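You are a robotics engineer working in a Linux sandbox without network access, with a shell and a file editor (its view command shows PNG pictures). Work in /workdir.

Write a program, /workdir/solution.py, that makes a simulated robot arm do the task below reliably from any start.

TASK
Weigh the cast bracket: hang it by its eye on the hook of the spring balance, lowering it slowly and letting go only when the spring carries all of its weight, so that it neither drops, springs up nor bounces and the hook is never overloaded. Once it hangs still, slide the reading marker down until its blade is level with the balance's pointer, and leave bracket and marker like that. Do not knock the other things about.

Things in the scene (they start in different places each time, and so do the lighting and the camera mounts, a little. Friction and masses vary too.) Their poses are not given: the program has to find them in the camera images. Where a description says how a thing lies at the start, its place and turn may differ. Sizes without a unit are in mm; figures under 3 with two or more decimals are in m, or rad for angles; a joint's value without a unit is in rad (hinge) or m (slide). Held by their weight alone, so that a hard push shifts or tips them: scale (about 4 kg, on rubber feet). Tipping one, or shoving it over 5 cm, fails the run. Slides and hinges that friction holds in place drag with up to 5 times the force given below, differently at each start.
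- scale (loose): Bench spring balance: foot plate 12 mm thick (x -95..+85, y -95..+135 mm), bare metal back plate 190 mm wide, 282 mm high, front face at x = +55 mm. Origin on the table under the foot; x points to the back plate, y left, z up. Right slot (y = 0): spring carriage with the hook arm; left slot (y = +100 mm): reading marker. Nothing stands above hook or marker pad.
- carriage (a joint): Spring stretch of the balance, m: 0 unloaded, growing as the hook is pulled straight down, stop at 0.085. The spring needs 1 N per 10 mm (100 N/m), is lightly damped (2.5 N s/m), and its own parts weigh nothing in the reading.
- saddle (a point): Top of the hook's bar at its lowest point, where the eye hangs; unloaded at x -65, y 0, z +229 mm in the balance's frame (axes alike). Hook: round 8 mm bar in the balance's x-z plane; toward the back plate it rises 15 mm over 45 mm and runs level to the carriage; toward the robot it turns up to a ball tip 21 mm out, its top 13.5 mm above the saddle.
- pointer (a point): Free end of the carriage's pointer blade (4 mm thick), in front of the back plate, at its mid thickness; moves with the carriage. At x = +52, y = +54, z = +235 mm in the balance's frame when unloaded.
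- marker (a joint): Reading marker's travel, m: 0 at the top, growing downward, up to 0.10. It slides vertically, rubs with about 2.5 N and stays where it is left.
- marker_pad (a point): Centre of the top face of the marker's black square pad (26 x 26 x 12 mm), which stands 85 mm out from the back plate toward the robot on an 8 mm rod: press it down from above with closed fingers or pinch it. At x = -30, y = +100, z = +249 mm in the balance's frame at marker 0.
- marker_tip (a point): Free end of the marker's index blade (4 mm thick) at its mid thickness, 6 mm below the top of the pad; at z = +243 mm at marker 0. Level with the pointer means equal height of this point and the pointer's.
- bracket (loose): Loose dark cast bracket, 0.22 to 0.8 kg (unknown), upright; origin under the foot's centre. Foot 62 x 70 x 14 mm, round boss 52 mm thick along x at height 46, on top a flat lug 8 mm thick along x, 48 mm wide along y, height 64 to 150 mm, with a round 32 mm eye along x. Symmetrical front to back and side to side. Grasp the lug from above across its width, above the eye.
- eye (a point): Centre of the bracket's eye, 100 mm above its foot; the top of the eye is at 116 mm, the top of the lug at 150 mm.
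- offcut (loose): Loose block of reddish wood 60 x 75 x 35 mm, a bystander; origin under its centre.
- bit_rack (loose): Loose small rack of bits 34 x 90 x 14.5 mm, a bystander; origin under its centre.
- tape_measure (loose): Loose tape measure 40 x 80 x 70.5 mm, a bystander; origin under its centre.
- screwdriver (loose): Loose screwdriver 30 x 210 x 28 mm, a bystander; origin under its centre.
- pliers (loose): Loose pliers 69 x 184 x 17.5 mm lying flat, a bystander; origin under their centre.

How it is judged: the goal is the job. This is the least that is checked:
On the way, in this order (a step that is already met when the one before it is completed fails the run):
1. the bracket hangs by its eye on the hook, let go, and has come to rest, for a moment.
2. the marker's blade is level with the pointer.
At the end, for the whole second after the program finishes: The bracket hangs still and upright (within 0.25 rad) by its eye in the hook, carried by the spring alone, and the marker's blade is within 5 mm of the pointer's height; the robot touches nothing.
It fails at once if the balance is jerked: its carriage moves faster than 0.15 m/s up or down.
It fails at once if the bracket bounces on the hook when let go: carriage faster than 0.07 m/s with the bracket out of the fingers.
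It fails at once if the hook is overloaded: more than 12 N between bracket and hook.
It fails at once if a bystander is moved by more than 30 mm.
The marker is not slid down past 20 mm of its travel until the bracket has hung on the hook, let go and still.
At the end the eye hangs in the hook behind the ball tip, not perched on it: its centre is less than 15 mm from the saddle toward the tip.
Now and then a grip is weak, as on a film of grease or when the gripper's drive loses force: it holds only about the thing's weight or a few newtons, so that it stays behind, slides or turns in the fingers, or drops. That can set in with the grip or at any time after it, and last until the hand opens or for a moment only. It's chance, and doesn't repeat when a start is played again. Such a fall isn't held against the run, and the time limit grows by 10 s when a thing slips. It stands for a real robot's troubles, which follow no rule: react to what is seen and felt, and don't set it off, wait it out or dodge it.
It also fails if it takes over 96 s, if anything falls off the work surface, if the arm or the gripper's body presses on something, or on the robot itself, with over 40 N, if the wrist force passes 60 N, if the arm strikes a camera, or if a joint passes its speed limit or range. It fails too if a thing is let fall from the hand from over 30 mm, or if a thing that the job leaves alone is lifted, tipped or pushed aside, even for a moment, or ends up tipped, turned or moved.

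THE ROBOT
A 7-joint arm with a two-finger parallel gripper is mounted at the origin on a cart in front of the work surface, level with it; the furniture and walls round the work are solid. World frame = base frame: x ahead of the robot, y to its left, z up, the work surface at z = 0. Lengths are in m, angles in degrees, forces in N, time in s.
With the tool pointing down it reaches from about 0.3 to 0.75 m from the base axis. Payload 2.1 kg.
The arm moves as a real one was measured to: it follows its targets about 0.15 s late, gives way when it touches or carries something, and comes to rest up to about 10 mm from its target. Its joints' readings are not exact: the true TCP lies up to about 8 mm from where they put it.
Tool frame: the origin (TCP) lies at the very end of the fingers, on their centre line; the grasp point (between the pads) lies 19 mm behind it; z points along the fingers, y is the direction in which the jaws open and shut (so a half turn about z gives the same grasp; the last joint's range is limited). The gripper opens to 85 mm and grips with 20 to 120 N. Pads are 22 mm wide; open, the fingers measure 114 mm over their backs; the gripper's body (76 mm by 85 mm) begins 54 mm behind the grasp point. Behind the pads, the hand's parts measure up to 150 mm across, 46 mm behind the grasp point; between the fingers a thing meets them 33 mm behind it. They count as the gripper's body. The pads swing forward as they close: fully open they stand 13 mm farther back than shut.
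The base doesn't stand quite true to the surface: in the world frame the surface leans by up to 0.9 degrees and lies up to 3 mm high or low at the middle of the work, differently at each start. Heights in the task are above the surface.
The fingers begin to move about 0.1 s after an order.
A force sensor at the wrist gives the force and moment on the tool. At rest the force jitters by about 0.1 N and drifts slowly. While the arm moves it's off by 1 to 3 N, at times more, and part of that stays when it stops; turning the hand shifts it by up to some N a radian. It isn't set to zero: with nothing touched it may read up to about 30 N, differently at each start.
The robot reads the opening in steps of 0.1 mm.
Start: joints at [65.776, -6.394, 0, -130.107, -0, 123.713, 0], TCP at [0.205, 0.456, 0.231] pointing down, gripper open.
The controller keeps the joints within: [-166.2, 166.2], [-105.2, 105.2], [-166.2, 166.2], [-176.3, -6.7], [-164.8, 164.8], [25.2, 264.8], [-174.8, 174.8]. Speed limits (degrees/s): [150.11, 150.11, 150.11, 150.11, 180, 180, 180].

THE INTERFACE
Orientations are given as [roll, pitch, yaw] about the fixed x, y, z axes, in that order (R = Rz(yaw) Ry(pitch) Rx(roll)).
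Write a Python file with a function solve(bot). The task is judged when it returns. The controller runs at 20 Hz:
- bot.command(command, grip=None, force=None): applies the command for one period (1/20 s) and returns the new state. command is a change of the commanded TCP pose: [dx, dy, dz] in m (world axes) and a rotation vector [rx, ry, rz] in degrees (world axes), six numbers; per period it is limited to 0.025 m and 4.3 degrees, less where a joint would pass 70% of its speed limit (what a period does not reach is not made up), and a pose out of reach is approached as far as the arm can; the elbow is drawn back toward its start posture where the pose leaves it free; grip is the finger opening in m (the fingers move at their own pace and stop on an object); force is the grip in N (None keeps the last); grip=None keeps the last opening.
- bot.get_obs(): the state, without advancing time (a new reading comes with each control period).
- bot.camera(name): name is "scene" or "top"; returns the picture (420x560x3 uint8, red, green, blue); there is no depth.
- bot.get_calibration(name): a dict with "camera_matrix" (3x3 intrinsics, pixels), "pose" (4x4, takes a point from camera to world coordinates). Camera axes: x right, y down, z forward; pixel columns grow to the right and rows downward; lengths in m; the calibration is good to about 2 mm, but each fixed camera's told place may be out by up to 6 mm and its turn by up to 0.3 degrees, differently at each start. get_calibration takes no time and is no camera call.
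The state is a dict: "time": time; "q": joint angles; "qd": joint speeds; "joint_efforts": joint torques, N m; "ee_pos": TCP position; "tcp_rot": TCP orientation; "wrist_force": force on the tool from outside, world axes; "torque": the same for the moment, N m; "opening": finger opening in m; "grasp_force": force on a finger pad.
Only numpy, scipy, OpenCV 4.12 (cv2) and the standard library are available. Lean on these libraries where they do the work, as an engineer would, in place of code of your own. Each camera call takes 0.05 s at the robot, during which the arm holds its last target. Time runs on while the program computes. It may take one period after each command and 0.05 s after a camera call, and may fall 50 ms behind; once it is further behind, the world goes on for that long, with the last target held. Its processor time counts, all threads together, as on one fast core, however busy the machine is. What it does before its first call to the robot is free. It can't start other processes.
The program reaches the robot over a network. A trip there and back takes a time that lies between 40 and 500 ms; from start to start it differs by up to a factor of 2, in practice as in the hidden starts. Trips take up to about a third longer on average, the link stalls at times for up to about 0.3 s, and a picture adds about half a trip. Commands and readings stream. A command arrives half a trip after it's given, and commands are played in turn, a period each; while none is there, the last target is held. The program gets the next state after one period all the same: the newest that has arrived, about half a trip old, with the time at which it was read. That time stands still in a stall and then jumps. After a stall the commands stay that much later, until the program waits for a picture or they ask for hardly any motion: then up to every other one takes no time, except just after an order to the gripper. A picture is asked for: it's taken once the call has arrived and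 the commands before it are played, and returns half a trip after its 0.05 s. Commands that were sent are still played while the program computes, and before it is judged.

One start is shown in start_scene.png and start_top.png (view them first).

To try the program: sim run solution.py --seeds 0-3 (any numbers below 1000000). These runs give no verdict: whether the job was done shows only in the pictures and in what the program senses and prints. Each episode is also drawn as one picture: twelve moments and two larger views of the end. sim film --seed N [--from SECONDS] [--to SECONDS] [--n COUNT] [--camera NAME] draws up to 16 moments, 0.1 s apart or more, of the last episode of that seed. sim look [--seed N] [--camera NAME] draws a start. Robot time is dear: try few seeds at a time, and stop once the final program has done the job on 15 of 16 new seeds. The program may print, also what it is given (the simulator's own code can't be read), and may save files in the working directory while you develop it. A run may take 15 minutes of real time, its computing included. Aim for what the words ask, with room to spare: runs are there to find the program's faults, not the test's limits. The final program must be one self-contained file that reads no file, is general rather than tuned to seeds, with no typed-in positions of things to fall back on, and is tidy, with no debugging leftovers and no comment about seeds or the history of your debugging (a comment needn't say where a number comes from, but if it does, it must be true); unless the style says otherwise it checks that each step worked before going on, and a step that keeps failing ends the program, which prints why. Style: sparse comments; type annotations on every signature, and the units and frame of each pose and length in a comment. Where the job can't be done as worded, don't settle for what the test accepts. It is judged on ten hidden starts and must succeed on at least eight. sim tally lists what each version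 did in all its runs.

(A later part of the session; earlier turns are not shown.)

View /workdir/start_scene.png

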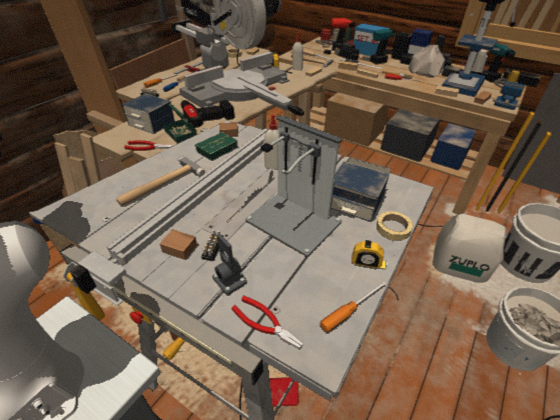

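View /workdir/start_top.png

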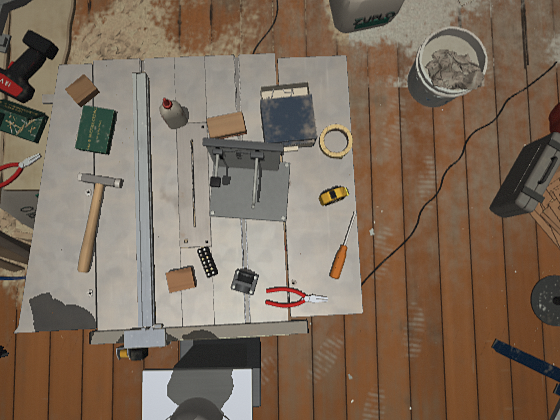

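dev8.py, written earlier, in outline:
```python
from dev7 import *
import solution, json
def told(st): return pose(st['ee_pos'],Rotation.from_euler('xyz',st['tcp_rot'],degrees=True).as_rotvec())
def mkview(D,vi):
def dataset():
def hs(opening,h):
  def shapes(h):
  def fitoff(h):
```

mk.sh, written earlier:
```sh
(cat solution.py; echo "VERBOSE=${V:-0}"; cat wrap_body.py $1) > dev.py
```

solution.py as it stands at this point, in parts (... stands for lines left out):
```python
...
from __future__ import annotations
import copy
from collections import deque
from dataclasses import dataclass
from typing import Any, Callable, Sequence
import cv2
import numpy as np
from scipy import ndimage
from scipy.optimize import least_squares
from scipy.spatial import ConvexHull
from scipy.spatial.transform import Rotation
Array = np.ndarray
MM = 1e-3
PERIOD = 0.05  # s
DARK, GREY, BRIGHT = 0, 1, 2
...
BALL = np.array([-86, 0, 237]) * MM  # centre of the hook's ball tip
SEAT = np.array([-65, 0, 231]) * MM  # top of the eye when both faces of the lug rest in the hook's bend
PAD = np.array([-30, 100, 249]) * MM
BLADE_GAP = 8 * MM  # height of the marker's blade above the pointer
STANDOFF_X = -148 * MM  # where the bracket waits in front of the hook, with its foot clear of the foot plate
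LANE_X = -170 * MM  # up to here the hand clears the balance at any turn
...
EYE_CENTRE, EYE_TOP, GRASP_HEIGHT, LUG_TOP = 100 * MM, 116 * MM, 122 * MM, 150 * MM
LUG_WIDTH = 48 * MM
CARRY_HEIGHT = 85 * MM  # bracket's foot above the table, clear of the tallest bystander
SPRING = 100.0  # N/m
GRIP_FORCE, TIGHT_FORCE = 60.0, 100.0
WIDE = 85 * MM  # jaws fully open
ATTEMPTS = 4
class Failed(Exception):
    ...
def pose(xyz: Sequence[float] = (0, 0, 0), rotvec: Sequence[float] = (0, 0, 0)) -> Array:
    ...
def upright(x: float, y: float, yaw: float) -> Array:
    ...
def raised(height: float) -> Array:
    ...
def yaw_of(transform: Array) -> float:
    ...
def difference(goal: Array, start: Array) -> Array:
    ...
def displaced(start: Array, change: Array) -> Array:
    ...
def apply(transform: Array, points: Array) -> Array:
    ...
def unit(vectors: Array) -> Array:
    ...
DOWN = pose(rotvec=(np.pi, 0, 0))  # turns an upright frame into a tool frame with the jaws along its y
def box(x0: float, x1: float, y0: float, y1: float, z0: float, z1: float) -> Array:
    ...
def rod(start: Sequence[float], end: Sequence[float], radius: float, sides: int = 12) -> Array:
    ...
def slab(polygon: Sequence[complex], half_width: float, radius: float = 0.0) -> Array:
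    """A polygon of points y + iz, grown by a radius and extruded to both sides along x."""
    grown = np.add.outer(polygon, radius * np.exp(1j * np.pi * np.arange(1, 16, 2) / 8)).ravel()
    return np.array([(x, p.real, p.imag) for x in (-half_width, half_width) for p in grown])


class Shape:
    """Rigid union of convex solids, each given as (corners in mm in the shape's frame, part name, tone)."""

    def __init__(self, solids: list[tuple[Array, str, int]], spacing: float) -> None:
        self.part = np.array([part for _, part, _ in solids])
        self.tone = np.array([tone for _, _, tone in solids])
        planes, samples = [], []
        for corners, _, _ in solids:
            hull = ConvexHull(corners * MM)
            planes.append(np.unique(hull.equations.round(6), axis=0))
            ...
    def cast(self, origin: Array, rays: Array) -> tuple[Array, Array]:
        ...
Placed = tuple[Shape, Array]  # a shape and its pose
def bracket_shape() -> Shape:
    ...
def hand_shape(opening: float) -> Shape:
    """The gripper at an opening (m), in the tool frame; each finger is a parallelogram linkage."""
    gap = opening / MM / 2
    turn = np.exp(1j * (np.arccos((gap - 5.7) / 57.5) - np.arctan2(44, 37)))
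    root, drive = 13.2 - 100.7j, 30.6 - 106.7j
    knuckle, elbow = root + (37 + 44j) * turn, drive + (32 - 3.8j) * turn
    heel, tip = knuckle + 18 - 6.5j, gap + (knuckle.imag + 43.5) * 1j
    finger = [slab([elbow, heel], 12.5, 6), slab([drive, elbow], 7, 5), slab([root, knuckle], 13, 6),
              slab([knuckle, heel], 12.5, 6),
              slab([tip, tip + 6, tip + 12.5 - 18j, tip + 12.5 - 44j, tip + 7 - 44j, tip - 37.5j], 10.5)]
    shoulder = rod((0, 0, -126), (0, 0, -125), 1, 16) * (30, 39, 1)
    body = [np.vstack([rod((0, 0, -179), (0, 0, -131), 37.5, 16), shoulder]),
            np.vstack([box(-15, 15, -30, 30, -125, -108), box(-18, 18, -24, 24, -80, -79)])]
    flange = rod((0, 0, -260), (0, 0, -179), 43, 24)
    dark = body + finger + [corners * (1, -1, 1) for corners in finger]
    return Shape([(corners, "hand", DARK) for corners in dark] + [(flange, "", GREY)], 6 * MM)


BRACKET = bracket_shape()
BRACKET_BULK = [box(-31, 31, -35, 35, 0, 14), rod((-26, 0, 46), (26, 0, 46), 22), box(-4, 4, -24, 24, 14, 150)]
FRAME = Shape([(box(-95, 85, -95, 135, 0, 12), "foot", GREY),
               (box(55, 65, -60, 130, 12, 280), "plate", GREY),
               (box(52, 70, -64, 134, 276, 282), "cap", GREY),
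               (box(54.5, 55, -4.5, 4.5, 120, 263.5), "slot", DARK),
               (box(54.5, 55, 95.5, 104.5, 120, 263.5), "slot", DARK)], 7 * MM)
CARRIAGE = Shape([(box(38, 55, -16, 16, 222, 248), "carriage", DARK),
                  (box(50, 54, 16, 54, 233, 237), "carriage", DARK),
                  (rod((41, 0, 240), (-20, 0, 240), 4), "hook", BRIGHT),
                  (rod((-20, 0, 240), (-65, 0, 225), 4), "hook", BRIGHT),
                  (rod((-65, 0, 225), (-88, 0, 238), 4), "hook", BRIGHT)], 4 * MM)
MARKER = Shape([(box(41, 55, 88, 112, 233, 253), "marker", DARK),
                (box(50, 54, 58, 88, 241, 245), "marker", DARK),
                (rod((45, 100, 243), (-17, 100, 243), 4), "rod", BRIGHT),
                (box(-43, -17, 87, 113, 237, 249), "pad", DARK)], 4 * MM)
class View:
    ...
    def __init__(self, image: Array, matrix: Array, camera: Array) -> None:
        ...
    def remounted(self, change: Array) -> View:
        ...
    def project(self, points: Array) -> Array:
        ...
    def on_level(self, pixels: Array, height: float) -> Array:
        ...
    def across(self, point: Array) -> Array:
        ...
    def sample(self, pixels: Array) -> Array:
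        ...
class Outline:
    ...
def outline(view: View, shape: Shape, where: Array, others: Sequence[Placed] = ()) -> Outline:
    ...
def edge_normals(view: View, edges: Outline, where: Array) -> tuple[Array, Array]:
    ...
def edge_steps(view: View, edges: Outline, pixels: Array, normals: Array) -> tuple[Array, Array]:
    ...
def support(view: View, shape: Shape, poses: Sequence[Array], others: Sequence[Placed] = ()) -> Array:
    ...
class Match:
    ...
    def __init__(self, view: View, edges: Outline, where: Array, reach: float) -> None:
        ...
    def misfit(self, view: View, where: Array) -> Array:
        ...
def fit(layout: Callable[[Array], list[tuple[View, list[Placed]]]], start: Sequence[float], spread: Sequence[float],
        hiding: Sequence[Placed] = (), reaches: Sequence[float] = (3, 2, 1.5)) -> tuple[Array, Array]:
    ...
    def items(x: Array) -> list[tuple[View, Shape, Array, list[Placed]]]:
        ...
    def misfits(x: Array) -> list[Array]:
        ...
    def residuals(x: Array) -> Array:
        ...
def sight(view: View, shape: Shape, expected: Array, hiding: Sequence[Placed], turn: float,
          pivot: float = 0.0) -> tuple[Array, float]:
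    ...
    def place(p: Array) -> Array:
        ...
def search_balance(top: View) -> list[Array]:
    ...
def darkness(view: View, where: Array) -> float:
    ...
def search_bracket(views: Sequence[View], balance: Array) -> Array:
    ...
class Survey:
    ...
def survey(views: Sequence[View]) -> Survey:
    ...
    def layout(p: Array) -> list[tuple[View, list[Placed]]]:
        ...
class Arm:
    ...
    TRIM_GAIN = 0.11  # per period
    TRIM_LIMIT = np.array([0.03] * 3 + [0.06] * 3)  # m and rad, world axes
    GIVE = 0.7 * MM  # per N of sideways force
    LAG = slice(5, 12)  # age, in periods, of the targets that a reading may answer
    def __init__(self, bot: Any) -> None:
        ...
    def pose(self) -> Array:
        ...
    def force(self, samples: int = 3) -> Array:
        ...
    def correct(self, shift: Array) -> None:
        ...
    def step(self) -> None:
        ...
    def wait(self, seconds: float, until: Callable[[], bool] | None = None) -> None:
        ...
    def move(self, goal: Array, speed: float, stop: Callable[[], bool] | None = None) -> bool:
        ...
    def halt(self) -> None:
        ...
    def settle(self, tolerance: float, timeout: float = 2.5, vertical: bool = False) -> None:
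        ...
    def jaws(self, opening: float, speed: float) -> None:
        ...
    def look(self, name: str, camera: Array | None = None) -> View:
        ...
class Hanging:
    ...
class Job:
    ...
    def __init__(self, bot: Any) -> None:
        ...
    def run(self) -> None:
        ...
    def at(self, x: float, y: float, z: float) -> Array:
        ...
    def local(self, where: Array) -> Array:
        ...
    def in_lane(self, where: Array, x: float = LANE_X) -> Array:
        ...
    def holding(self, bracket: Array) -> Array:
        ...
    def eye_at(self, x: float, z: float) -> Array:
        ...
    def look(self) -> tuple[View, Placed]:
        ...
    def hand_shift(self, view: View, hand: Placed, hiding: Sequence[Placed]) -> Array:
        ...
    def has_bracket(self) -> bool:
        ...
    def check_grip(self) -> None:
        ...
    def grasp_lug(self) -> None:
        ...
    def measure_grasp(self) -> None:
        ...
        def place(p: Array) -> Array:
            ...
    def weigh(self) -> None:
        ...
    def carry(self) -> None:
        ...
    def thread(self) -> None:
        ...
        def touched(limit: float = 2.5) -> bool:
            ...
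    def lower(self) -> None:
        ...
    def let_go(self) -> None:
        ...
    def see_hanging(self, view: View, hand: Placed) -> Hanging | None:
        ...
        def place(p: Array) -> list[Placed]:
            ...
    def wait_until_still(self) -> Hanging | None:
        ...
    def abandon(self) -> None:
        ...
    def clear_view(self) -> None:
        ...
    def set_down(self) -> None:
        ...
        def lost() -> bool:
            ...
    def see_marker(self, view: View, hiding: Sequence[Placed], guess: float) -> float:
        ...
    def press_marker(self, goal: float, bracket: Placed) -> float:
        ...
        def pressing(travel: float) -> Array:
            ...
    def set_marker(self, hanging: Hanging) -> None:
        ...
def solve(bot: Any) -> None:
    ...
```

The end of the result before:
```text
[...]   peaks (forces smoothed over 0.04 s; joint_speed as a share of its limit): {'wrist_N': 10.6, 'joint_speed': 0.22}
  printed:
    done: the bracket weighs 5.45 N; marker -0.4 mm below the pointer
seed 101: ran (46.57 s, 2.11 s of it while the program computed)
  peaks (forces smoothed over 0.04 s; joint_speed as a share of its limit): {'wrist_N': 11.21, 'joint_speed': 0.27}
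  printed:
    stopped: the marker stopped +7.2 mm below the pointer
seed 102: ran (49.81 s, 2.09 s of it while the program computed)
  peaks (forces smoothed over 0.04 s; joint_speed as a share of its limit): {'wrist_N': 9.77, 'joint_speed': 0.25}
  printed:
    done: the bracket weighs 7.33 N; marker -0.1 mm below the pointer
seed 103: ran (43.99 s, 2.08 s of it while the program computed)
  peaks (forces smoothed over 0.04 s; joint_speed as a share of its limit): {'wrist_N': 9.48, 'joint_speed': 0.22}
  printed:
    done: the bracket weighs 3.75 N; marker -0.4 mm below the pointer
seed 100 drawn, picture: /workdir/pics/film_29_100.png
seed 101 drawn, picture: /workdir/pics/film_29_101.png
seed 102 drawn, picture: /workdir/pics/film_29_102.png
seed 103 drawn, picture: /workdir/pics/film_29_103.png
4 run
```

```bash
cd /workdir; V=1 sh mk.sh; sim run dev.py --seeds 101 | tee o.txt; python3 show.py $(grep -o 'data/r_.*pkl' o.txt) 28 50 >/dev/null
```

View /workdir/v1.png

View /workdir/pics/film_29_101.png

```text
seed 101: ran (46.31 s, 2.24 s of it while the program computed)
  peaks (forces smoothed over 0.04 s; joint_speed as a share of its limit): {'wrist_N': 11.15, 'joint_speed': 0.26}
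  printed:
       6.0 [0.08498700000000001] [ 3.89 -0.89  0.74  1.1  -0.26] [0.74]
       9.7 ['B'] [-0.05  0.8  -0.02 13.11 -0.87 14.04] [0.95]
       9.7 [0.046816] [-0.31 -0.31  0.49  0.79 -0.02] [0.75]
    W 7.25 grasp [ -3.49  -2.63 121.75] [ 0.52 -0.37 -0.27] err [-2.26  3.03 -0.2 ]
       15.8 ['B'] [ 0.37  0.62  0.57 -3.07  1.02] [0.74]
       15.8 [0.046816] [-0.28 -1.33  0.98  0.3   0.01] [0.61]
    grasp [ 0.54 -0.19 -0.33] err [-2.13  3.44  0.37]
    loaded-tare -7.36
    eye top [-64.7   -0.38 160.72] F [-0.01  0.55  7.3 ] Fz-tare -0.06
    release dF 0.03
       33.7 ['C', 'B'] [71.23 -0.95 -0.07 -0.11 -8.17  4.49 50.18] [0.87 0.81]
       34.0 ['C', 'B'] [71.15 -1.05 -0.07 -0.11 -7.5   5.71 50.15] [0.88 0.82]
       34.3 ['C', 'B'] [71.25 -1.22 -0.08 -0.12 -7.74  2.43 47.22] [0.88 0.79]
       34.7 ['C', 'B'] [71.17 -1.28 -0.08 -0.12 -7.36  2.37 51.11] [0.88 0.8 ]
    stretch 71.2, at release 70.3
       35.0 [0.0] [-1.44 -2.73  0.58  0.1   0.19] [0.67]
       35.0 ['M'] [-0.81] [0.61]
       41.3 ['M'] [72.81] [0.48]
       42.6 ['M'] [78.56] [0.44]
       44.8 ['C', 'B'] [71.23 -1.06 -0.08 -0.12 -7.82  3.36 51.42] [0.85 0.79]
       44.8 ['M'] [86.32] [0.44]
    stopped: the marker stopped +7.1 mm below the pointer
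    Q {'H': 0.61, 'B': 0.74, 'C': 0.85, 'M': 0.44} M [-0.8, 72.8, 78.6, 86.3] hang [array([71.23, -1.06, -0.08, -0.12, -7.82,  3.36, 51.42])] n 5
    [(0.0, 'run'), (0.3, 'grasp_lug'), (9.7, 'weigh'), (12.0, 'carry'), (16.3, 'thread'), (19.9, 'lower'), (27.0, 'let_go'), (30.6, 'wait_until_still'), (34.7, 'set_marker')] 44.825
    data/r_4282425.pkl
seed 101 drawn, picture: /workdir/pics/film_30_101.png
1 run
```

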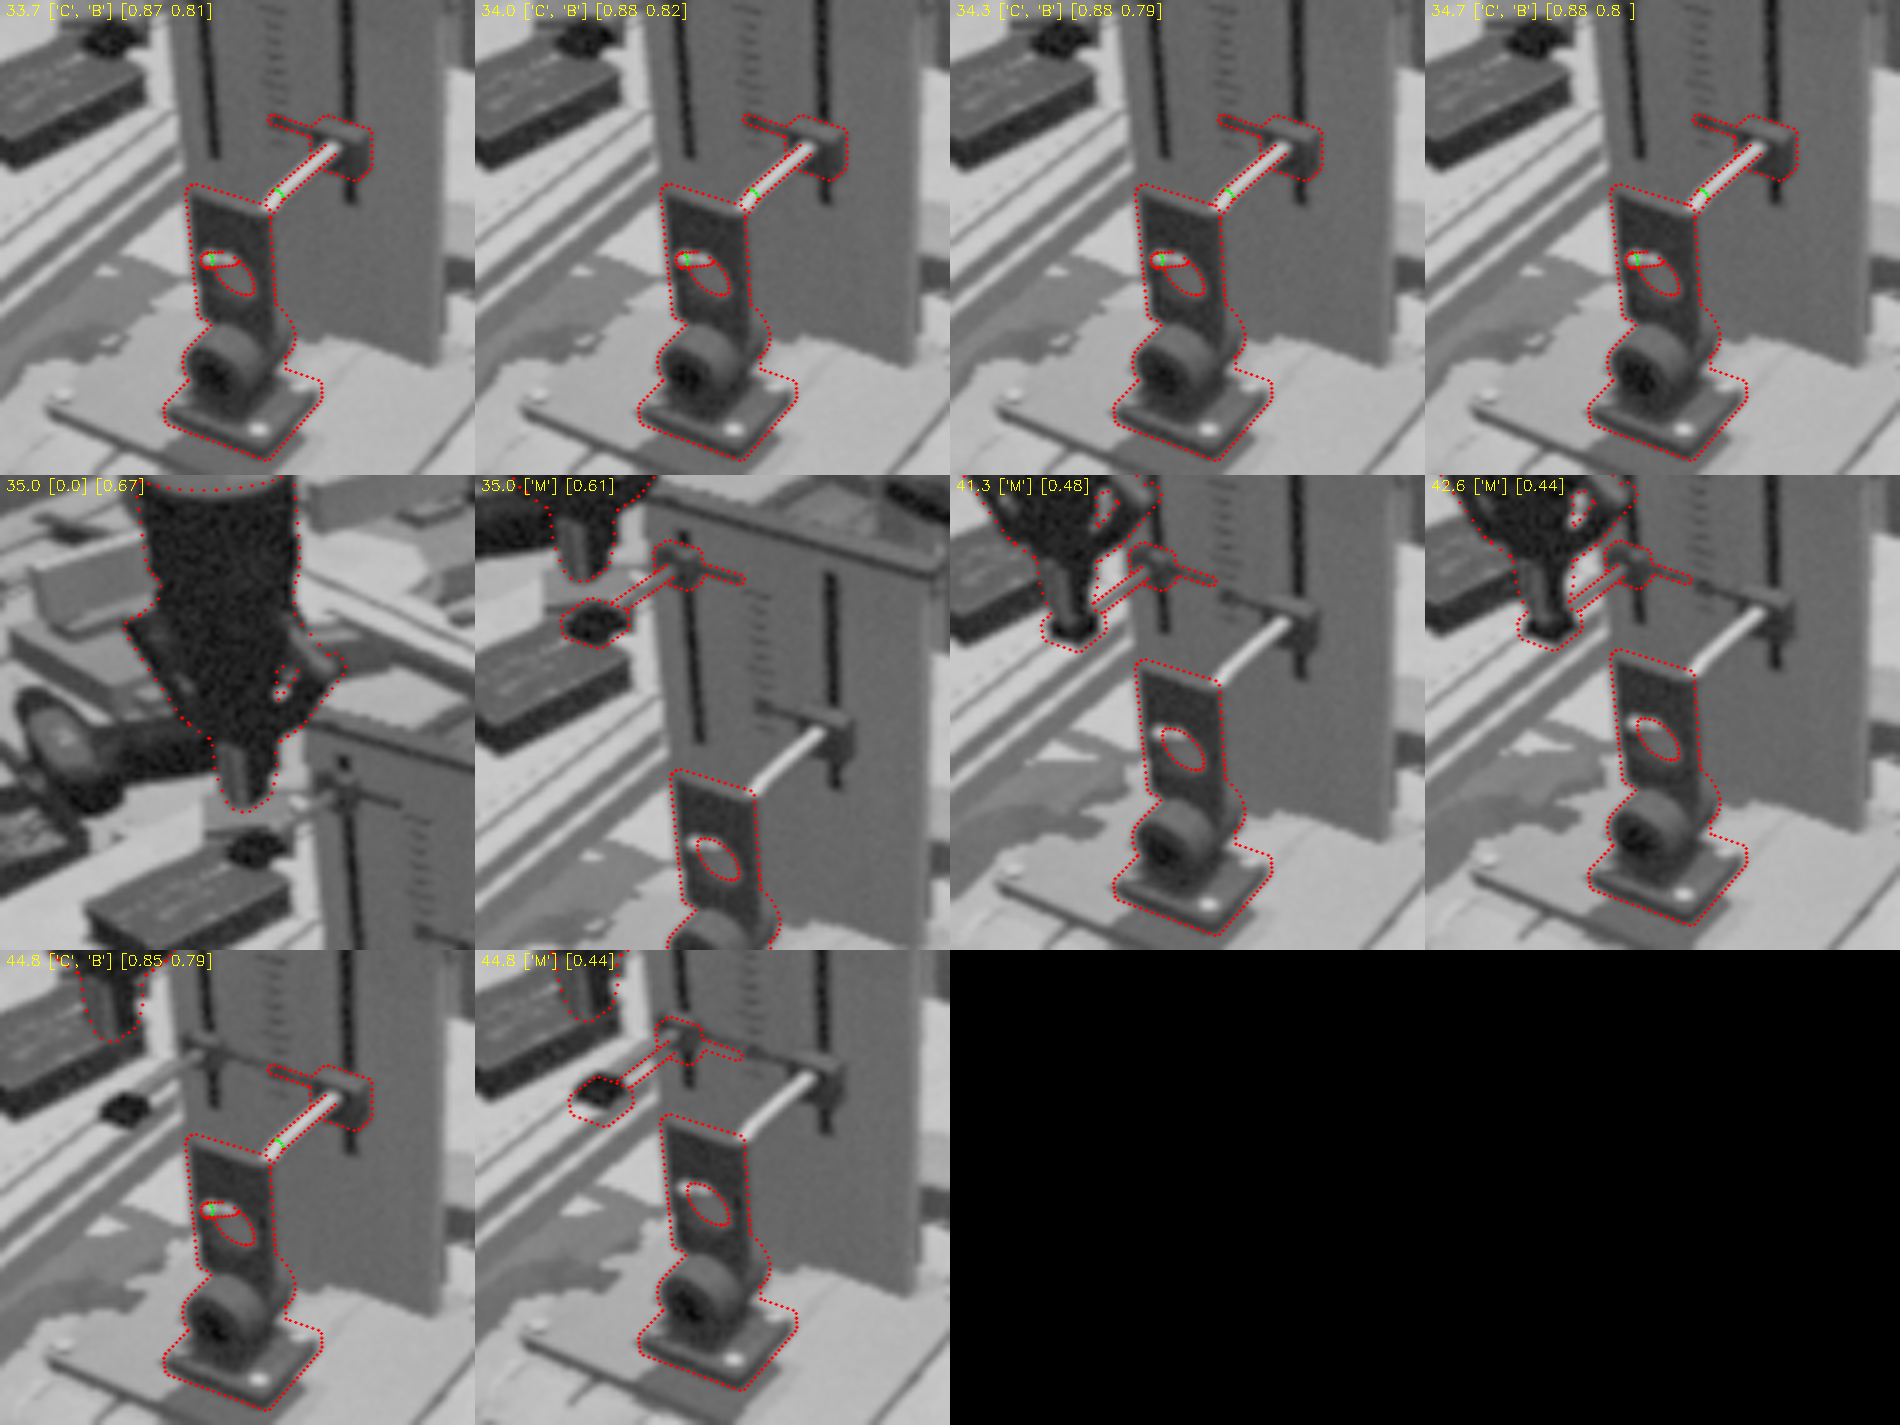

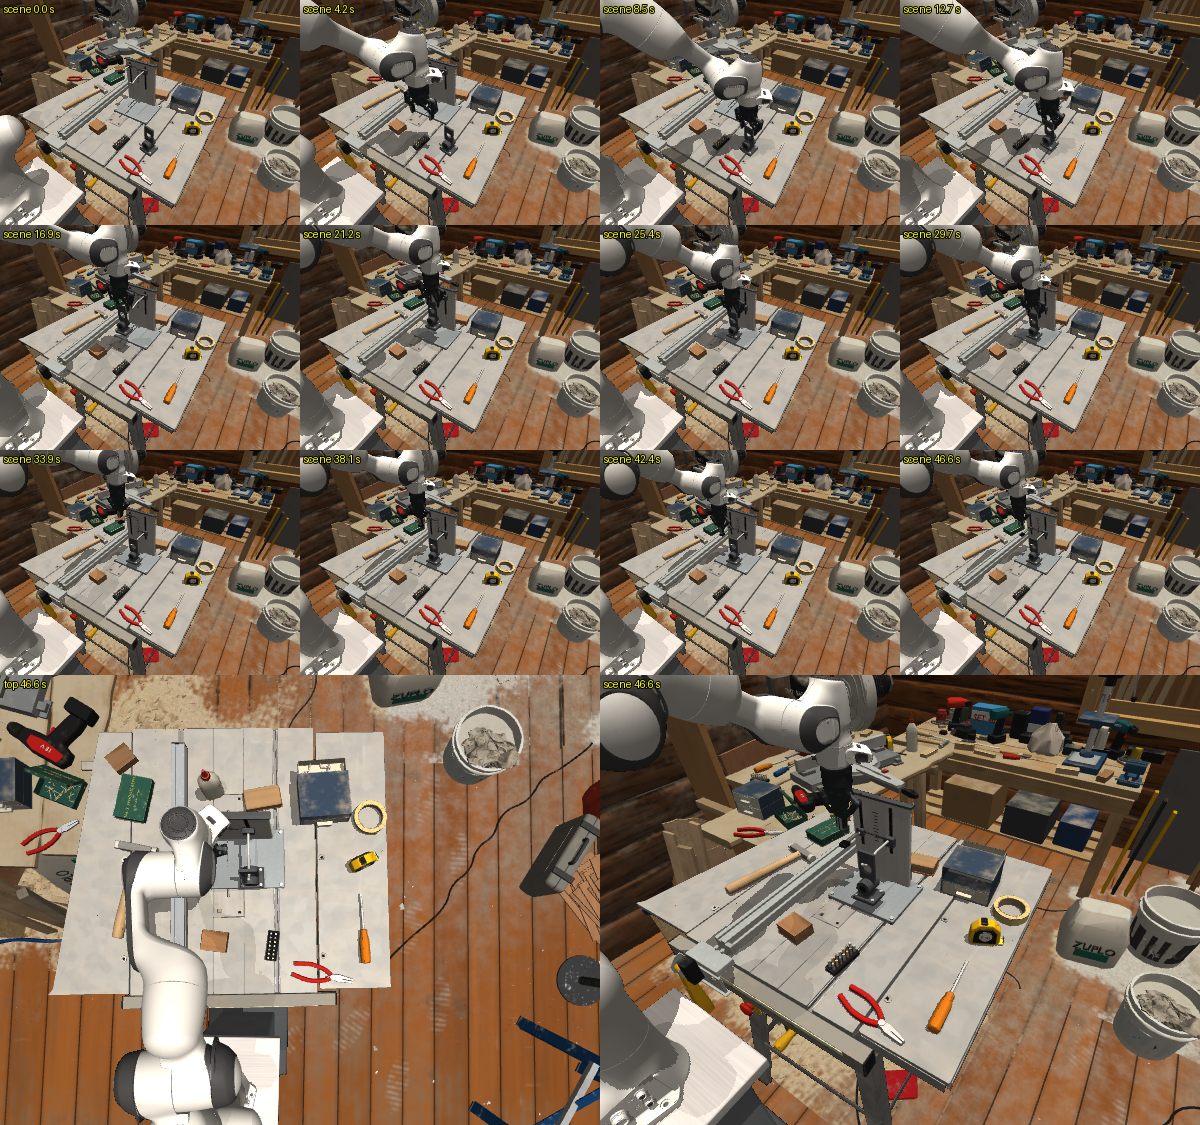

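```bash
cd /workdir; cat > dev10.py <<'E'
from dev8 import *
N=dict(B=BRACKET,F=FRAME,C=CARRIAGE,M=MARKER); data=[]
for f in sorted(glob.glob('data/r_*')):
    D=pickle.load(open(f,'rb'))
    for t,vi,pl,hid,p,q in D['fits']:
        if len(p)==1: data.append((f[7:11],mkview(D,vi),D['S'],[(N[n] if n in N else hand_shape(n),T) for n,T in hid],p[0] if abs(p[0]-.0863)>3e-4 else .0786))
def mk(rodpart,tone,e,sp=4):
    return Shape([(box(41, 55, 88+e/2, 112-e/2, 233+e/2, 253-e/2), "marker", DARK),(box(50, 54, 58, 88, 241, 245), "marker", DARK),(rod((45, 100, 243), (-17, 100, 243), 4), rodpart, tone),(box(-43+e, -17-e, 87+e, 113-e, 237+e, 249-e), "pad", DARK)], sp * MM)
for name,M in dict(old=mk('rod',BRIGHT,0),grey=mk('rod',GREY,0),none=mk('',GREY,0),none1=mk('',GREY,1),none1f=mk('',GREY,1,3),grey1=mk('rod',GREY,1),none15=mk('',GREY,1.5)).items():
    R=[]
    for n,v,S,hid,m in data:
        tr=m+np.arange(-15,16)*MM; sc=support(v,M,[S@raised(-x) for x in tr],hid); b=tr[sc.argmax()]
        p,q=fit(lambda p:[(v,[(M,S@raised(-p[0]))])],[b],[3*MM],hid,(2,1.5))
        near=np.abs(tr-m)<=3.1*MM; R.append(((p[0]-m)*1e3,sc[near].max()-sc[np.abs(tr-m)>5*MM].max(),q[0]))
    R=np.array(R); print(name,len(R),'diff mean %.2f max %.2f'%(R[:,0].mean(),np.abs(R[:,0]).max()),'margins',np.sort(R[:,1])[:5],'q',np.sort(R[:,2])[:3])
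E
OMP_NUM_THREADS=1 python3 dev10.py
```

```text
old 37 diff mean 0.51 max 11.79 margins [-0.02 -0.01  0.01  0.09  0.13] q [0.43 0.46 0.48]
grey 37 diff mean 0.53 max 2.25 margins [0.14 0.19 0.21 0.22 0.24] q [0.57 0.58 0.64]
none 37 diff mean 0.50 max 1.81 margins [0.19 0.2  0.26 0.27 0.27] q [0.54 0.56 0.6 ]
none1 37 diff mean 0.61 max 1.98 margins [0.13 0.23 0.25 0.27 0.27] q [0.73 0.76 0.79]
none1f 37 diff mean 0.63 max 1.90 margins [0.13 0.22 0.25 0.27 0.29] q [0.76 0.78 0.79]
grey1 37 diff mean 0.65 max 2.44 margins [0.1  0.19 0.2  0.22 0.23] q [0.74 0.74 0.76]
none15 37 diff mean 0.72 max 2.10 margins [0.11 0.21 0.21 0.23 0.28] q [0.72 0.79 0.79]
```

```bash
cd /workdir; python3 - <<'E'
s=open('solution.py').read()
def rep(a,b,n=1):
    global s
    assert s.count(a)==n,(s.count(a),a); s=s.replace(a,b)
rep('''4), "rod", BRIGHT),
                (box(-43, -17, 87, 113, 237, 249), "pad", DARK)], 4 * MM)''','''4), "", GREY),  # often in the hand's shadow
                (box(-42.5, -17.5, 87.5, 112.5, 237.5, 248.5), "pad", DARK)], 3 * MM)''')
rep('''    """Rigid union of convex solids, each given as (corners in mm in the shape's frame, part name, tone)."""''','''    """Rigid union of convex solids, each given as (corners in mm in the shape's frame, part name, tone).

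    A solid without a name counts as background. Edges are sampled at the given spacing (m).
    """''')
open('solution.py','w').write(s)
E
cat > dev11.py <<'E'
from dev8 import *
for f in sorted(glob.glob('data/r_*')):
    D=pickle.load(open(f,'rb')); F=[x for x in D['fits'] if len(x[4])==7]
    if not F: continue
    t,vi,pl,hid,p,q=F[-1]; v=mkview(D,vi); S=D['S']; tr=np.arange(86)*MM
    C=[S@raised(-x) for x in tr]; B=[c@pose(SEAT)@raised(-EYE_TOP) for c in C]
    a=support(v,CARRIAGE,C,[(BRACKET,B[43])]); b=support(v,BRACKET,B); sc=a+b
    print(f,'%.1f'%(p[0]*1e3),a.argmax(),b.argmax(),'margin %.2f'%(sc.max()-sc[np.abs(tr-p[0])>6*MM].max()))
E
export OMP_NUM_THREADS=1; python3 dev11.py; python3 dev7.py | head -36 | awk 'NR%3!=1'; sim run solution.py --seeds 200-203
```

```text
data/r_4282425.pkl 71.2 71 75 margin 0.81
data/r_4462170.pkl 71.4 71 72 margin 0.85
data/r_4485120.pkl 61.7 62 64 margin 0.78
data/r_4515096.pkl 45.2 45 46 margin 0.69
data/r_4524346.pkl 66.4 66 68 margin 0.83
data/r_4602054.pkl 48.2 48 49 margin 0.73
data/r_4697968.pkl 63.4 62 63 margin 0.48
data/r_4843029.pkl 75.5 75 77 margin 1.05
data/r_4874362.pkl 37.3 37 38 margin 0.90
    [0.88 0.85 0.92 0.91 0.91 0.85 0.87 0.98]
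1.1 [678.06 -60.09  -0.71] [ 449.48 -158.87    2.27] 22.841547413492638 7.109803033783273
    [0.83 0.57 0.82 0.86 0.94 0.6  0.8  0.74]
1.13 [ 686.06 -130.09    4.28] [ 515.27 -306.41    3.91] 12.841227826020724 -0.281052424271852
    [0.82 0.69 0.9  0.94 0.93 0.81 0.77 0.96]
1.1 [ 642.98 -170.6    -2.6 ] [418.77  49.59  -5.51] -8.347296206466108 2.2466332001908222
    [0.88 0.77 0.67 0.96 0.94 0.42 0.57 0.97]
1.11 [ 691.79 -136.93   -0.47] [529.77 -51.61   0.22] -41.2062887897929 9.271929224944744
    [0.89 0.77 0.71 0.86 0.96 0.52 0.67 1.  ]
1.06 [ 651.02 -113.58    0.87] [ 487.87 -204.84   -0.96] -10.63034731444128 5.348016185199146
    [0.8  0.57 0.84 0.88 0.9  0.46 0.67 0.82]
1.1 [ 656.69 -214.41    0.28] [ 440.35 -135.08    0.87] -22.476242981361967 5.822073295550058
    [0.87 0.88 0.81 0.93 0.97 0.61 0.73 0.99]
1.11 [ 614.   -203.36    0.25] [499.77  16.97  -0.17] -1.9600513386229519 0.7141079219388824
    [0.89 0.9  0.93 0.9  0.94 0.83 0.93 0.95]
1.08 [ 648.94 -249.3     0.13] [514.49 -55.49   1.02] -7.123178608910806 7.122564751706966
    [0.83 0.53 0.79 0.92 0.94 0.54 0.76 1.  ]
1.09 [660.69 -50.74   3.52] [ 510.37 -211.76   -0.07] 37.524109334848674 3.2792954805502563
    [0.86 0.8  0.93 0.93 0.95 0.73 0.86 1.  ]
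1.11 [664.39 -98.48   4.  ] [485.97 -84.33   6.07] -6.330913045234847 8.821181662844596
    [0.89 0.67 0.87 0.94 0.95 0.62 0.76 0.96]
1.09 [ 658.49 -184.01    1.91] [ 465.88 -297.18    2.83] -0.29483632606557625 6.786347191196267
    [0.8  0.71 0.87 0.94 0.95 0.69 0.85 0.99]
1.11 [ 692.26 -165.25    1.15] [ 461.33 -240.81    4.24] -17.017046209930566 7.203670447389441
seed 200: ran (43.15 s, 2.13 s of it while the program computed)
  peaks (forces smoothed over 0.04 s; joint_speed as a share of its limit): {'wrist_N': 6.43, 'joint_speed': 0.22}
  printed:
    done: the bracket weighs 5.09 N; marker -0.1 mm below the pointer
seed 201: ran (47.01 s, 2.06 s of it while the program computed)
  peaks (forces smoothed over 0.04 s; joint_speed as a share of its limit): {'wrist_N': 10.2, 'joint_speed': 0.24}
  printed:
    done: the bracket weighs 6.56 N; marker -0.6 mm below the pointer
seed 202: ran (45.23 s, 2.15 s of it while the program computed)
  peaks (forces smoothed over 0.04 s; joint_speed as a share of its limit): {'wrist_N': 9.75, 'joint_speed': 0.3}
  printed:
    done: the bracket weighs 5.20 N; marker -0.8 mm below the pointer
seed 203: ran (40.81 s, 2.2 s of it while the program computed)
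  peaks (forces smoothed over 0.04 s; joint_speed as a share of its limit): {'wrist_N': 7.27, 'joint_speed': 0.25}
  printed:
    done: the bracket weighs 3.16 N; marker -0.5 mm below the pointer
seed 200 drawn, picture: /workdir/pics/film_34_200.png
seed 201 drawn, picture: /workdir/pics/film_34_201.png
seed 202 drawn, picture: /workdir/pics/film_34_202.png
seed 203 drawn, picture: /workdir/pics/film_34_203.png
4 run
```

```bash
cd /workdir; sim run solution.py --seeds 204-207 | grep -v drawn; sim run solution.py --seeds 208-211 | grep -v drawn
```

```text
seed 204: ran (42.28 s, 2.23 s of it while the program computed)
  peaks (forces smoothed over 0.04 s; joint_speed as a share of its limit): {'wrist_N': 8.58, 'joint_speed': 0.21}
  printed:
    done: the bracket weighs 3.22 N; marker -0.8 mm below the pointer
seed 205: ran (43.78 s, 2.21 s of it while the program computed)
  peaks (forces smoothed over 0.04 s; joint_speed as a share of its limit): {'wrist_N': 8.67, 'joint_speed': 0.32}
  printed:
    done: the bracket weighs 7.21 N; marker +0.0 mm below the pointer
seed 206: ran (44.08 s, 2.09 s of it while the program computed)
  peaks (forces smoothed over 0.04 s; joint_speed as a share of its limit): {'wrist_N': 9.14, 'joint_speed': 0.27}
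  printed:
    done: the bracket weighs 6.77 N; marker -0.3 mm below the pointer
seed 207: ran (45.77 s, 2.12 s of it while the program computed)
  peaks (forces smoothed over 0.04 s; joint_speed as a share of its limit): {'wrist_N': 11.55, 'joint_speed': 0.25}
  printed:
    done: the bracket weighs 2.42 N; marker -1.0 mm below the pointer
4 run
seed 208: ran (53.03 s, 2.18 s of it while the program computed)
  peaks (forces smoothed over 0.04 s; joint_speed as a share of its limit): {'wrist_N': 8.89, 'joint_speed': 0.34}
  printed:
    done: the bracket weighs 7.41 N; marker -0.1 mm below the pointer
seed 209: ran (47.77 s, 2.05 s of it while the program computed)
  peaks (forces smoothed over 0.04 s; joint_speed as a share of its limit): {'wrist_N': 9.87, 'joint_speed': 0.31}
  printed:
    done: the bracket weighs 7.35 N; marker -0.2 mm below the pointer
seed 210: ran (49.01 s, 2.19 s of it while the program computed)
  peaks (forces smoothed over 0.04 s; joint_speed as a share of its limit): {'wrist_N': 7.47, 'joint_speed': 0.31}
  printed:
    done: the bracket weighs 6.05 N; marker -0.4 mm below the pointer
seed 211: ran (43.27 s, 2.13 s of it while the program computed)
  peaks (forces smoothed over 0.04 s; joint_speed as a share of its limit): {'wrist_N': 6.06, 'joint_speed': 0.22}
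  printed:
    done: the bracket weighs 4.51 N; marker -1.1 mm below the pointer
4 run
```

```bash
cd /workdir; sim run solution.py --seeds 212-215 | grep -v drawn; sim tally | tail -5; python3 -c "
import cv2,glob,numpy as np
T=[]
for s in range(200,216):
    im=cv2.imread(glob.glob('pics/film_*_%d.png'%s)[0])[675:,600:]
    c=cv2.resize(im[110:270,215:375],None,fx=3,fy=3,interpolation=cv2.INTER_LANCZOS4); c=(255*(c/255)**.7).astype(np.uint8); cv2.putText(c,str(s),(5,20),0,.7,(0,255,255),2); T.append(c)
cv2.imwrite('v2.png',np.vstack([np.hstack(T[i:i+4]) for i in range(0,16,4)]))"
```

View /workdir/v2.png

```text
seed 212: ran (41.51 s, 2.09 s of it while the program computed)
  peaks (forces smoothed over 0.04 s; joint_speed as a share of its limit): {'wrist_N': 12.37, 'joint_speed': 0.25}
  printed:
    done: the bracket weighs 3.03 N; marker -0.8 mm below the pointer
seed 213: ran (43.01 s, 2.1 s of it while the program computed)
  peaks (forces smoothed over 0.04 s; joint_speed as a share of its limit): {'wrist_N': 5.07, 'joint_speed': 0.2}
  printed:
    done: the bracket weighs 3.66 N; marker -0.5 mm below the pointer
seed 214: ran (44.9 s, 2.04 s of it while the program computed)
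  peaks (forces smoothed over 0.04 s; joint_speed as a share of its limit): {'wrist_N': 10.29, 'joint_speed': 0.26}
  printed:
    done: the bracket weighs 5.17 N; marker +0.1 mm below the pointer
seed 215: ran (48.78 s, 2.1 s of it while the program computed)
  peaks (forces smoothed over 0.04 s; joint_speed as a share of its limit): {'wrist_N': 8.63, 'joint_speed': 0.24}
  printed:
    done: the bracket weighs 7.44 N; marker -0.5 mm below the pointer
4 run
version 9, dev.py: 1 runs, on seeds 8; peak wrist force 9 N, highest fall 33 mm, largest shift of a thing to be left alone 0 mm
version 10, dev.py: 1 runs, on seeds 8; peak wrist force 14 N, highest fall 0 mm, largest shift of a thing to be left alone 0 mm
version 11, solution.py: 4 runs, on seeds 100-103; peak wrist force 11 N, highest fall 0 mm, largest shift of a thing to be left alone 0 mm
version 12, dev.py: 1 runs, on seeds 101; peak wrist force 11 N, highest fall 0 mm, largest shift of a thing to be left alone 0 mm
version 13, solution.py as it stands: 16 runs, on seeds 200-215; peak wrist force 12 N, highest fall 0 mm, largest shift of a thing to be left alone 0 mm
```

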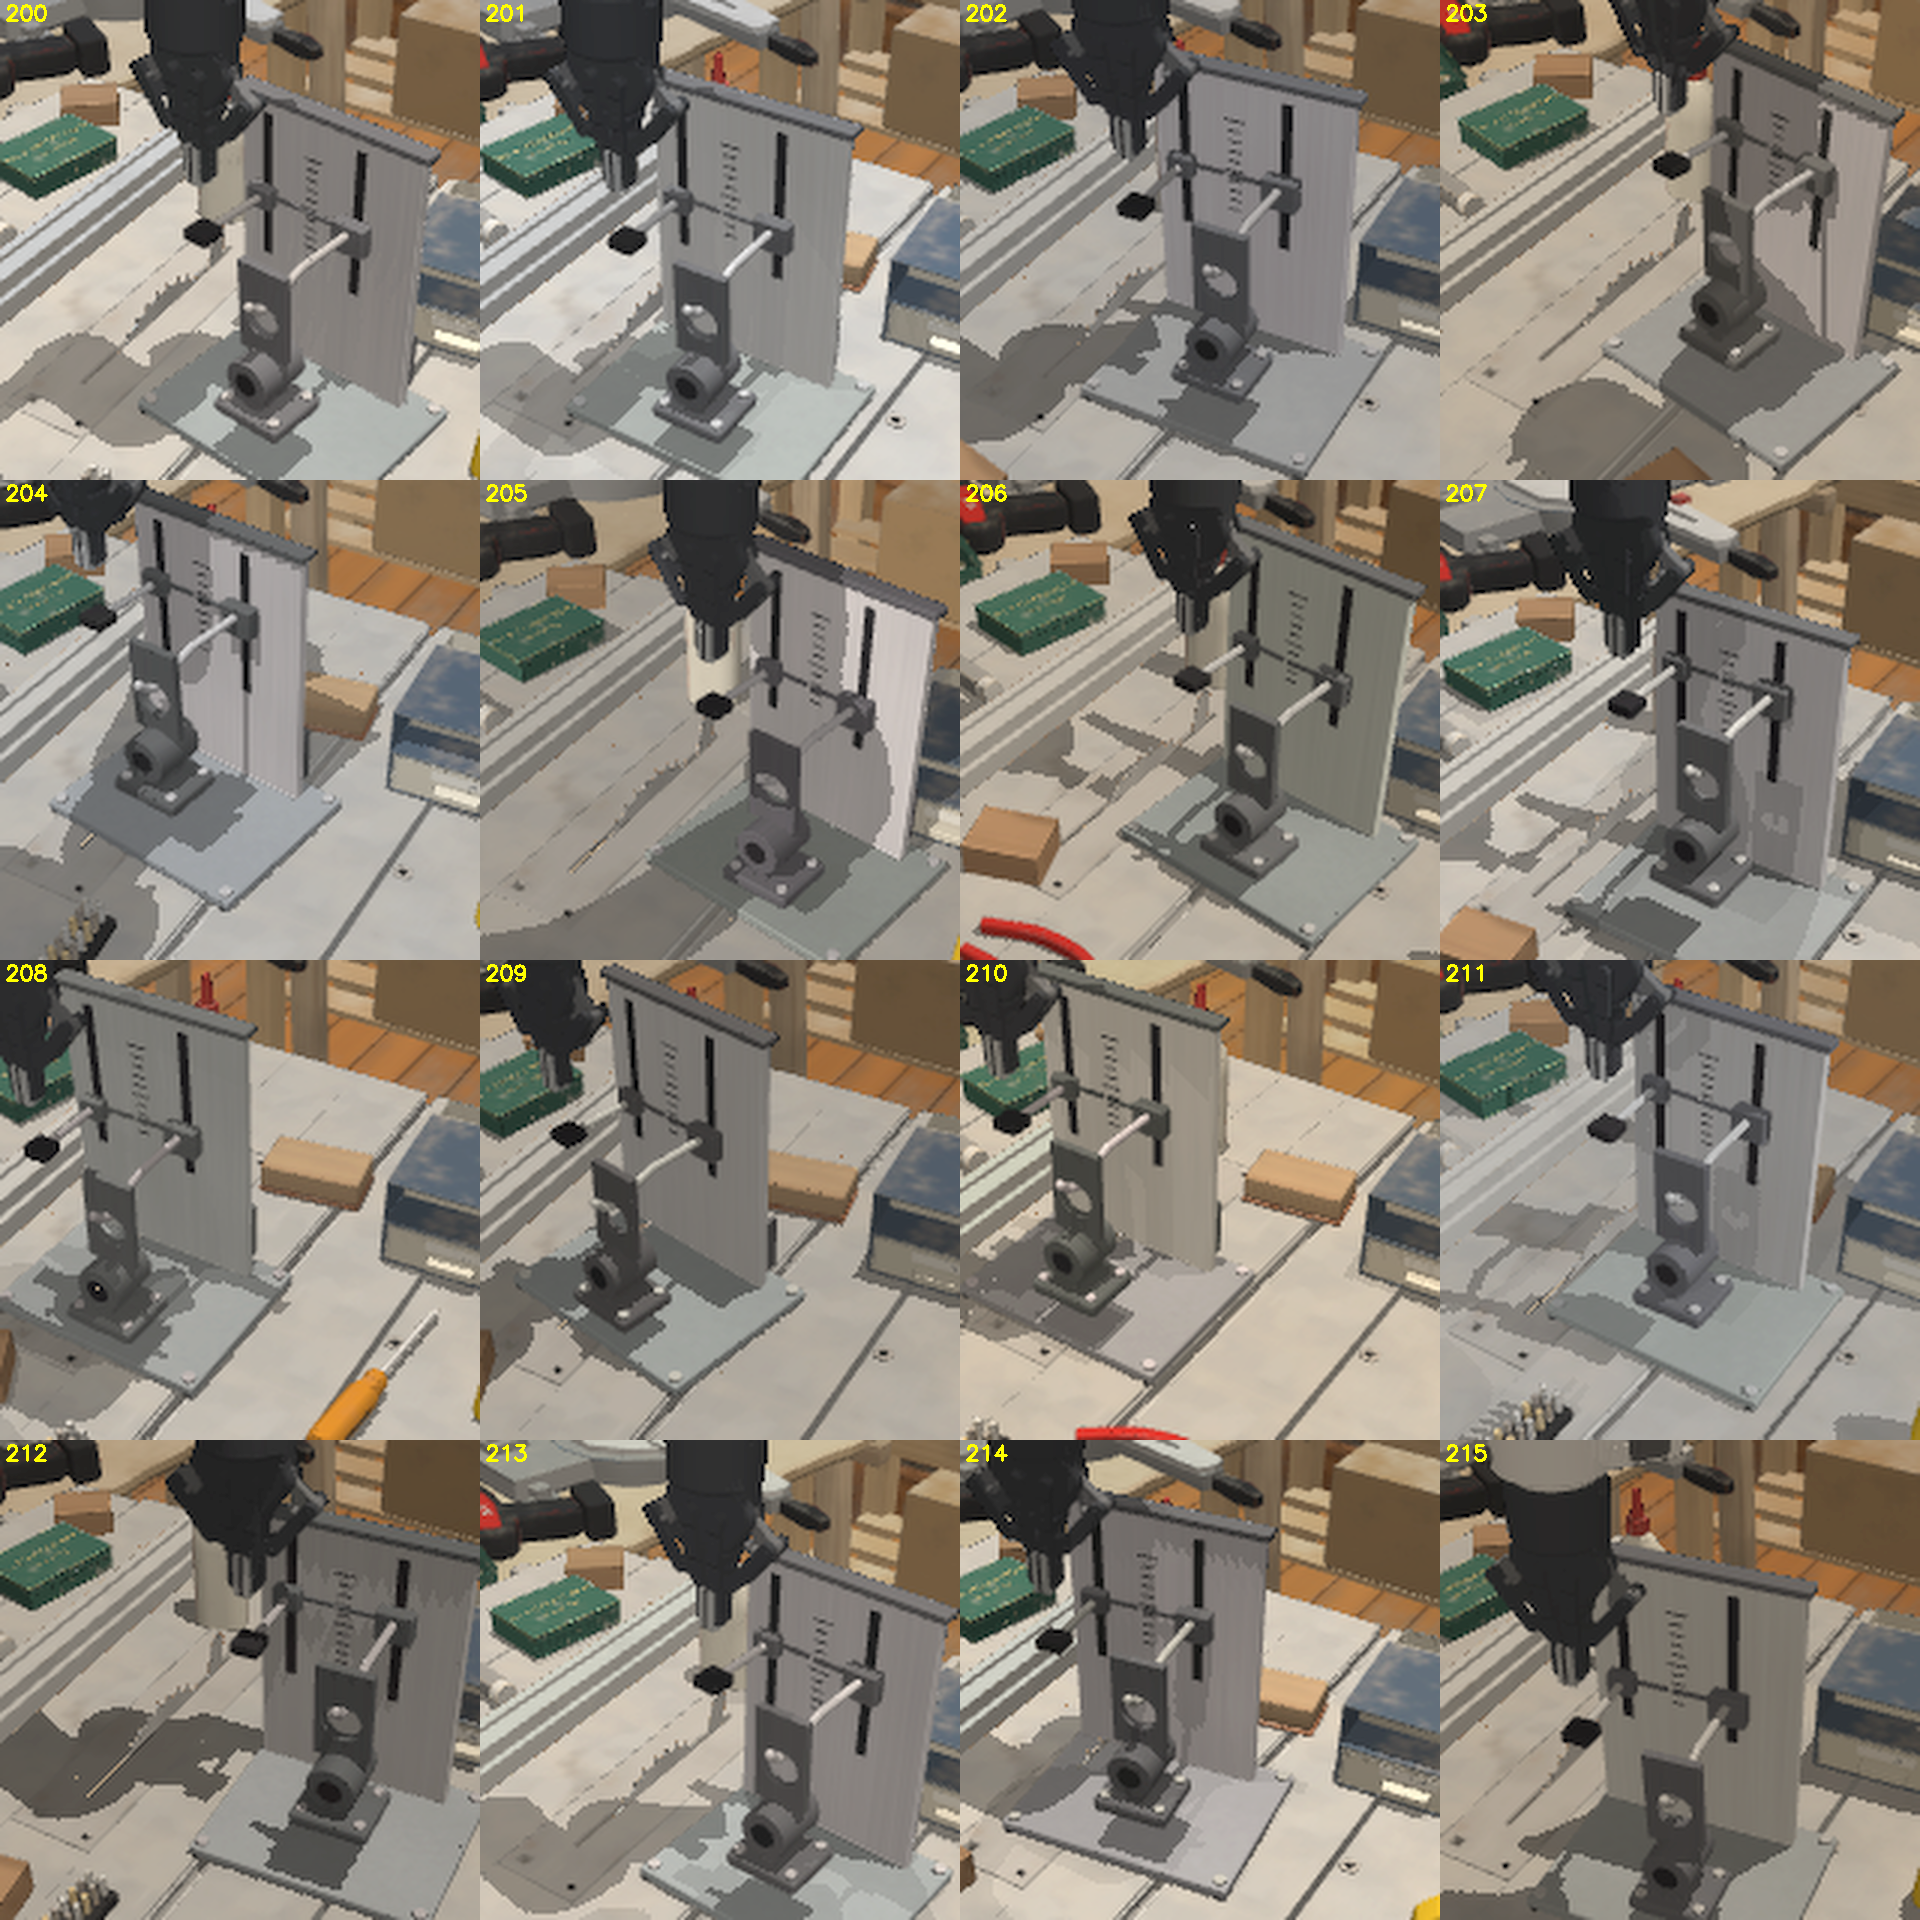

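```bash
cd /workdir; python3 - <<'E'
import ast
s=open('solution.py').read(); t=ast.parse(s)
print('unannotated:',[f.name for f in ast.walk(t) if isinstance(f,ast.FunctionDef) and (f.returns is None or any(a.annotation is None and a.arg!='self' for a in f.args.args))])
used={n.id for n in ast.walk(t) if isinstance(n,ast.Name) and isinstance(n.ctx,ast.Load)}|{n.attr for n in ast.walk(t) if isinstance(n,ast.Attribute)}
print('unused:',[n for n in {x.name for x in ast.walk(t) if isinstance(x,(ast.FunctionDef,ast.ClassDef))}|{x.id for b in t.body if isinstance(b,ast.Assign) for x in ast.walk(b) if isinstance(x,ast.Name)} if n not in used])
E
grep -niE "seed|debug|open\(|pickle" solution.py; mkdir -p dev && mv dev*.py exp*.py f_.py fault.py grab.py models.py vis.py plot.py show.py wrap_body.py mk.sh *.pkl *.json o.txt v?.png data dev/; rm -rf __pycache__; ls; sim tally
```

```text
unannotated: []
unused: ['__init__', 'solve']
dev
pics
solution.py
start_scene.png
start_top.png
versions 1-1: 2 runs
version 2, grab.py: 10 runs, on seeds 2-11; peak wrist force 0 N, highest fall 0 mm, largest shift of a thing to be left alone 0 mm
version 3, exp.py: 2 runs, on seeds 0-1; peak wrist force 30 N, highest fall 1 mm, largest shift of a thing to be left alone 0 mm
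version 4, dev.py: 2 runs, on seeds 0-1; peak wrist force 15 N, highest fall 0 mm, largest shift of a thing to be left alone 0 mm
version 5, dev.py: 4 runs, on seeds 2-5; peak wrist force 10 N, highest fall 0 mm, largest shift of a thing to be left alone 0 mm
version 6, dev.py: 1 runs, on seeds 6; peak wrist force 8 N, highest fall 92 mm, largest shift of a thing to be left alone 7 mm
version 7, dev.py: 1 runs, on seeds 7; peak wrist force 7 N, highest fall 23 mm, largest shift of a thing to be left alone 0 mm
version 8, dev.py: 1 runs, on seeds 6; peak wrist force 8 N, highest fall 104 mm, largest shift of a thing to be left alone 8 mm
version 9, dev.py: 1 runs, on seeds 8; peak wrist force 9 N, highest fall 33 mm, largest shift of a thing to be left alone 0 mm
version 10, dev.py: 1 runs, on seeds 8; peak wrist force 14 N, highest fall 0 mm, largest shift of a thing to be left alone 0 mm
version 11, solution.py: 4 runs, on seeds 100-103; peak wrist force 11 N, highest fall 0 mm, largest shift of a thing to be left alone 0 mm
version 12, dev.py: 1 runs, on seeds 101; peak wrist force 11 N, highest fall 0 mm, largest shift of a thing to be left alone 0 mm
version 13, solution.py as it stands: 16 runs, on seeds 200-215; peak wrist force 12 N, highest fall 0 mm, largest shift of a thing to be left alone 0 mm
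```

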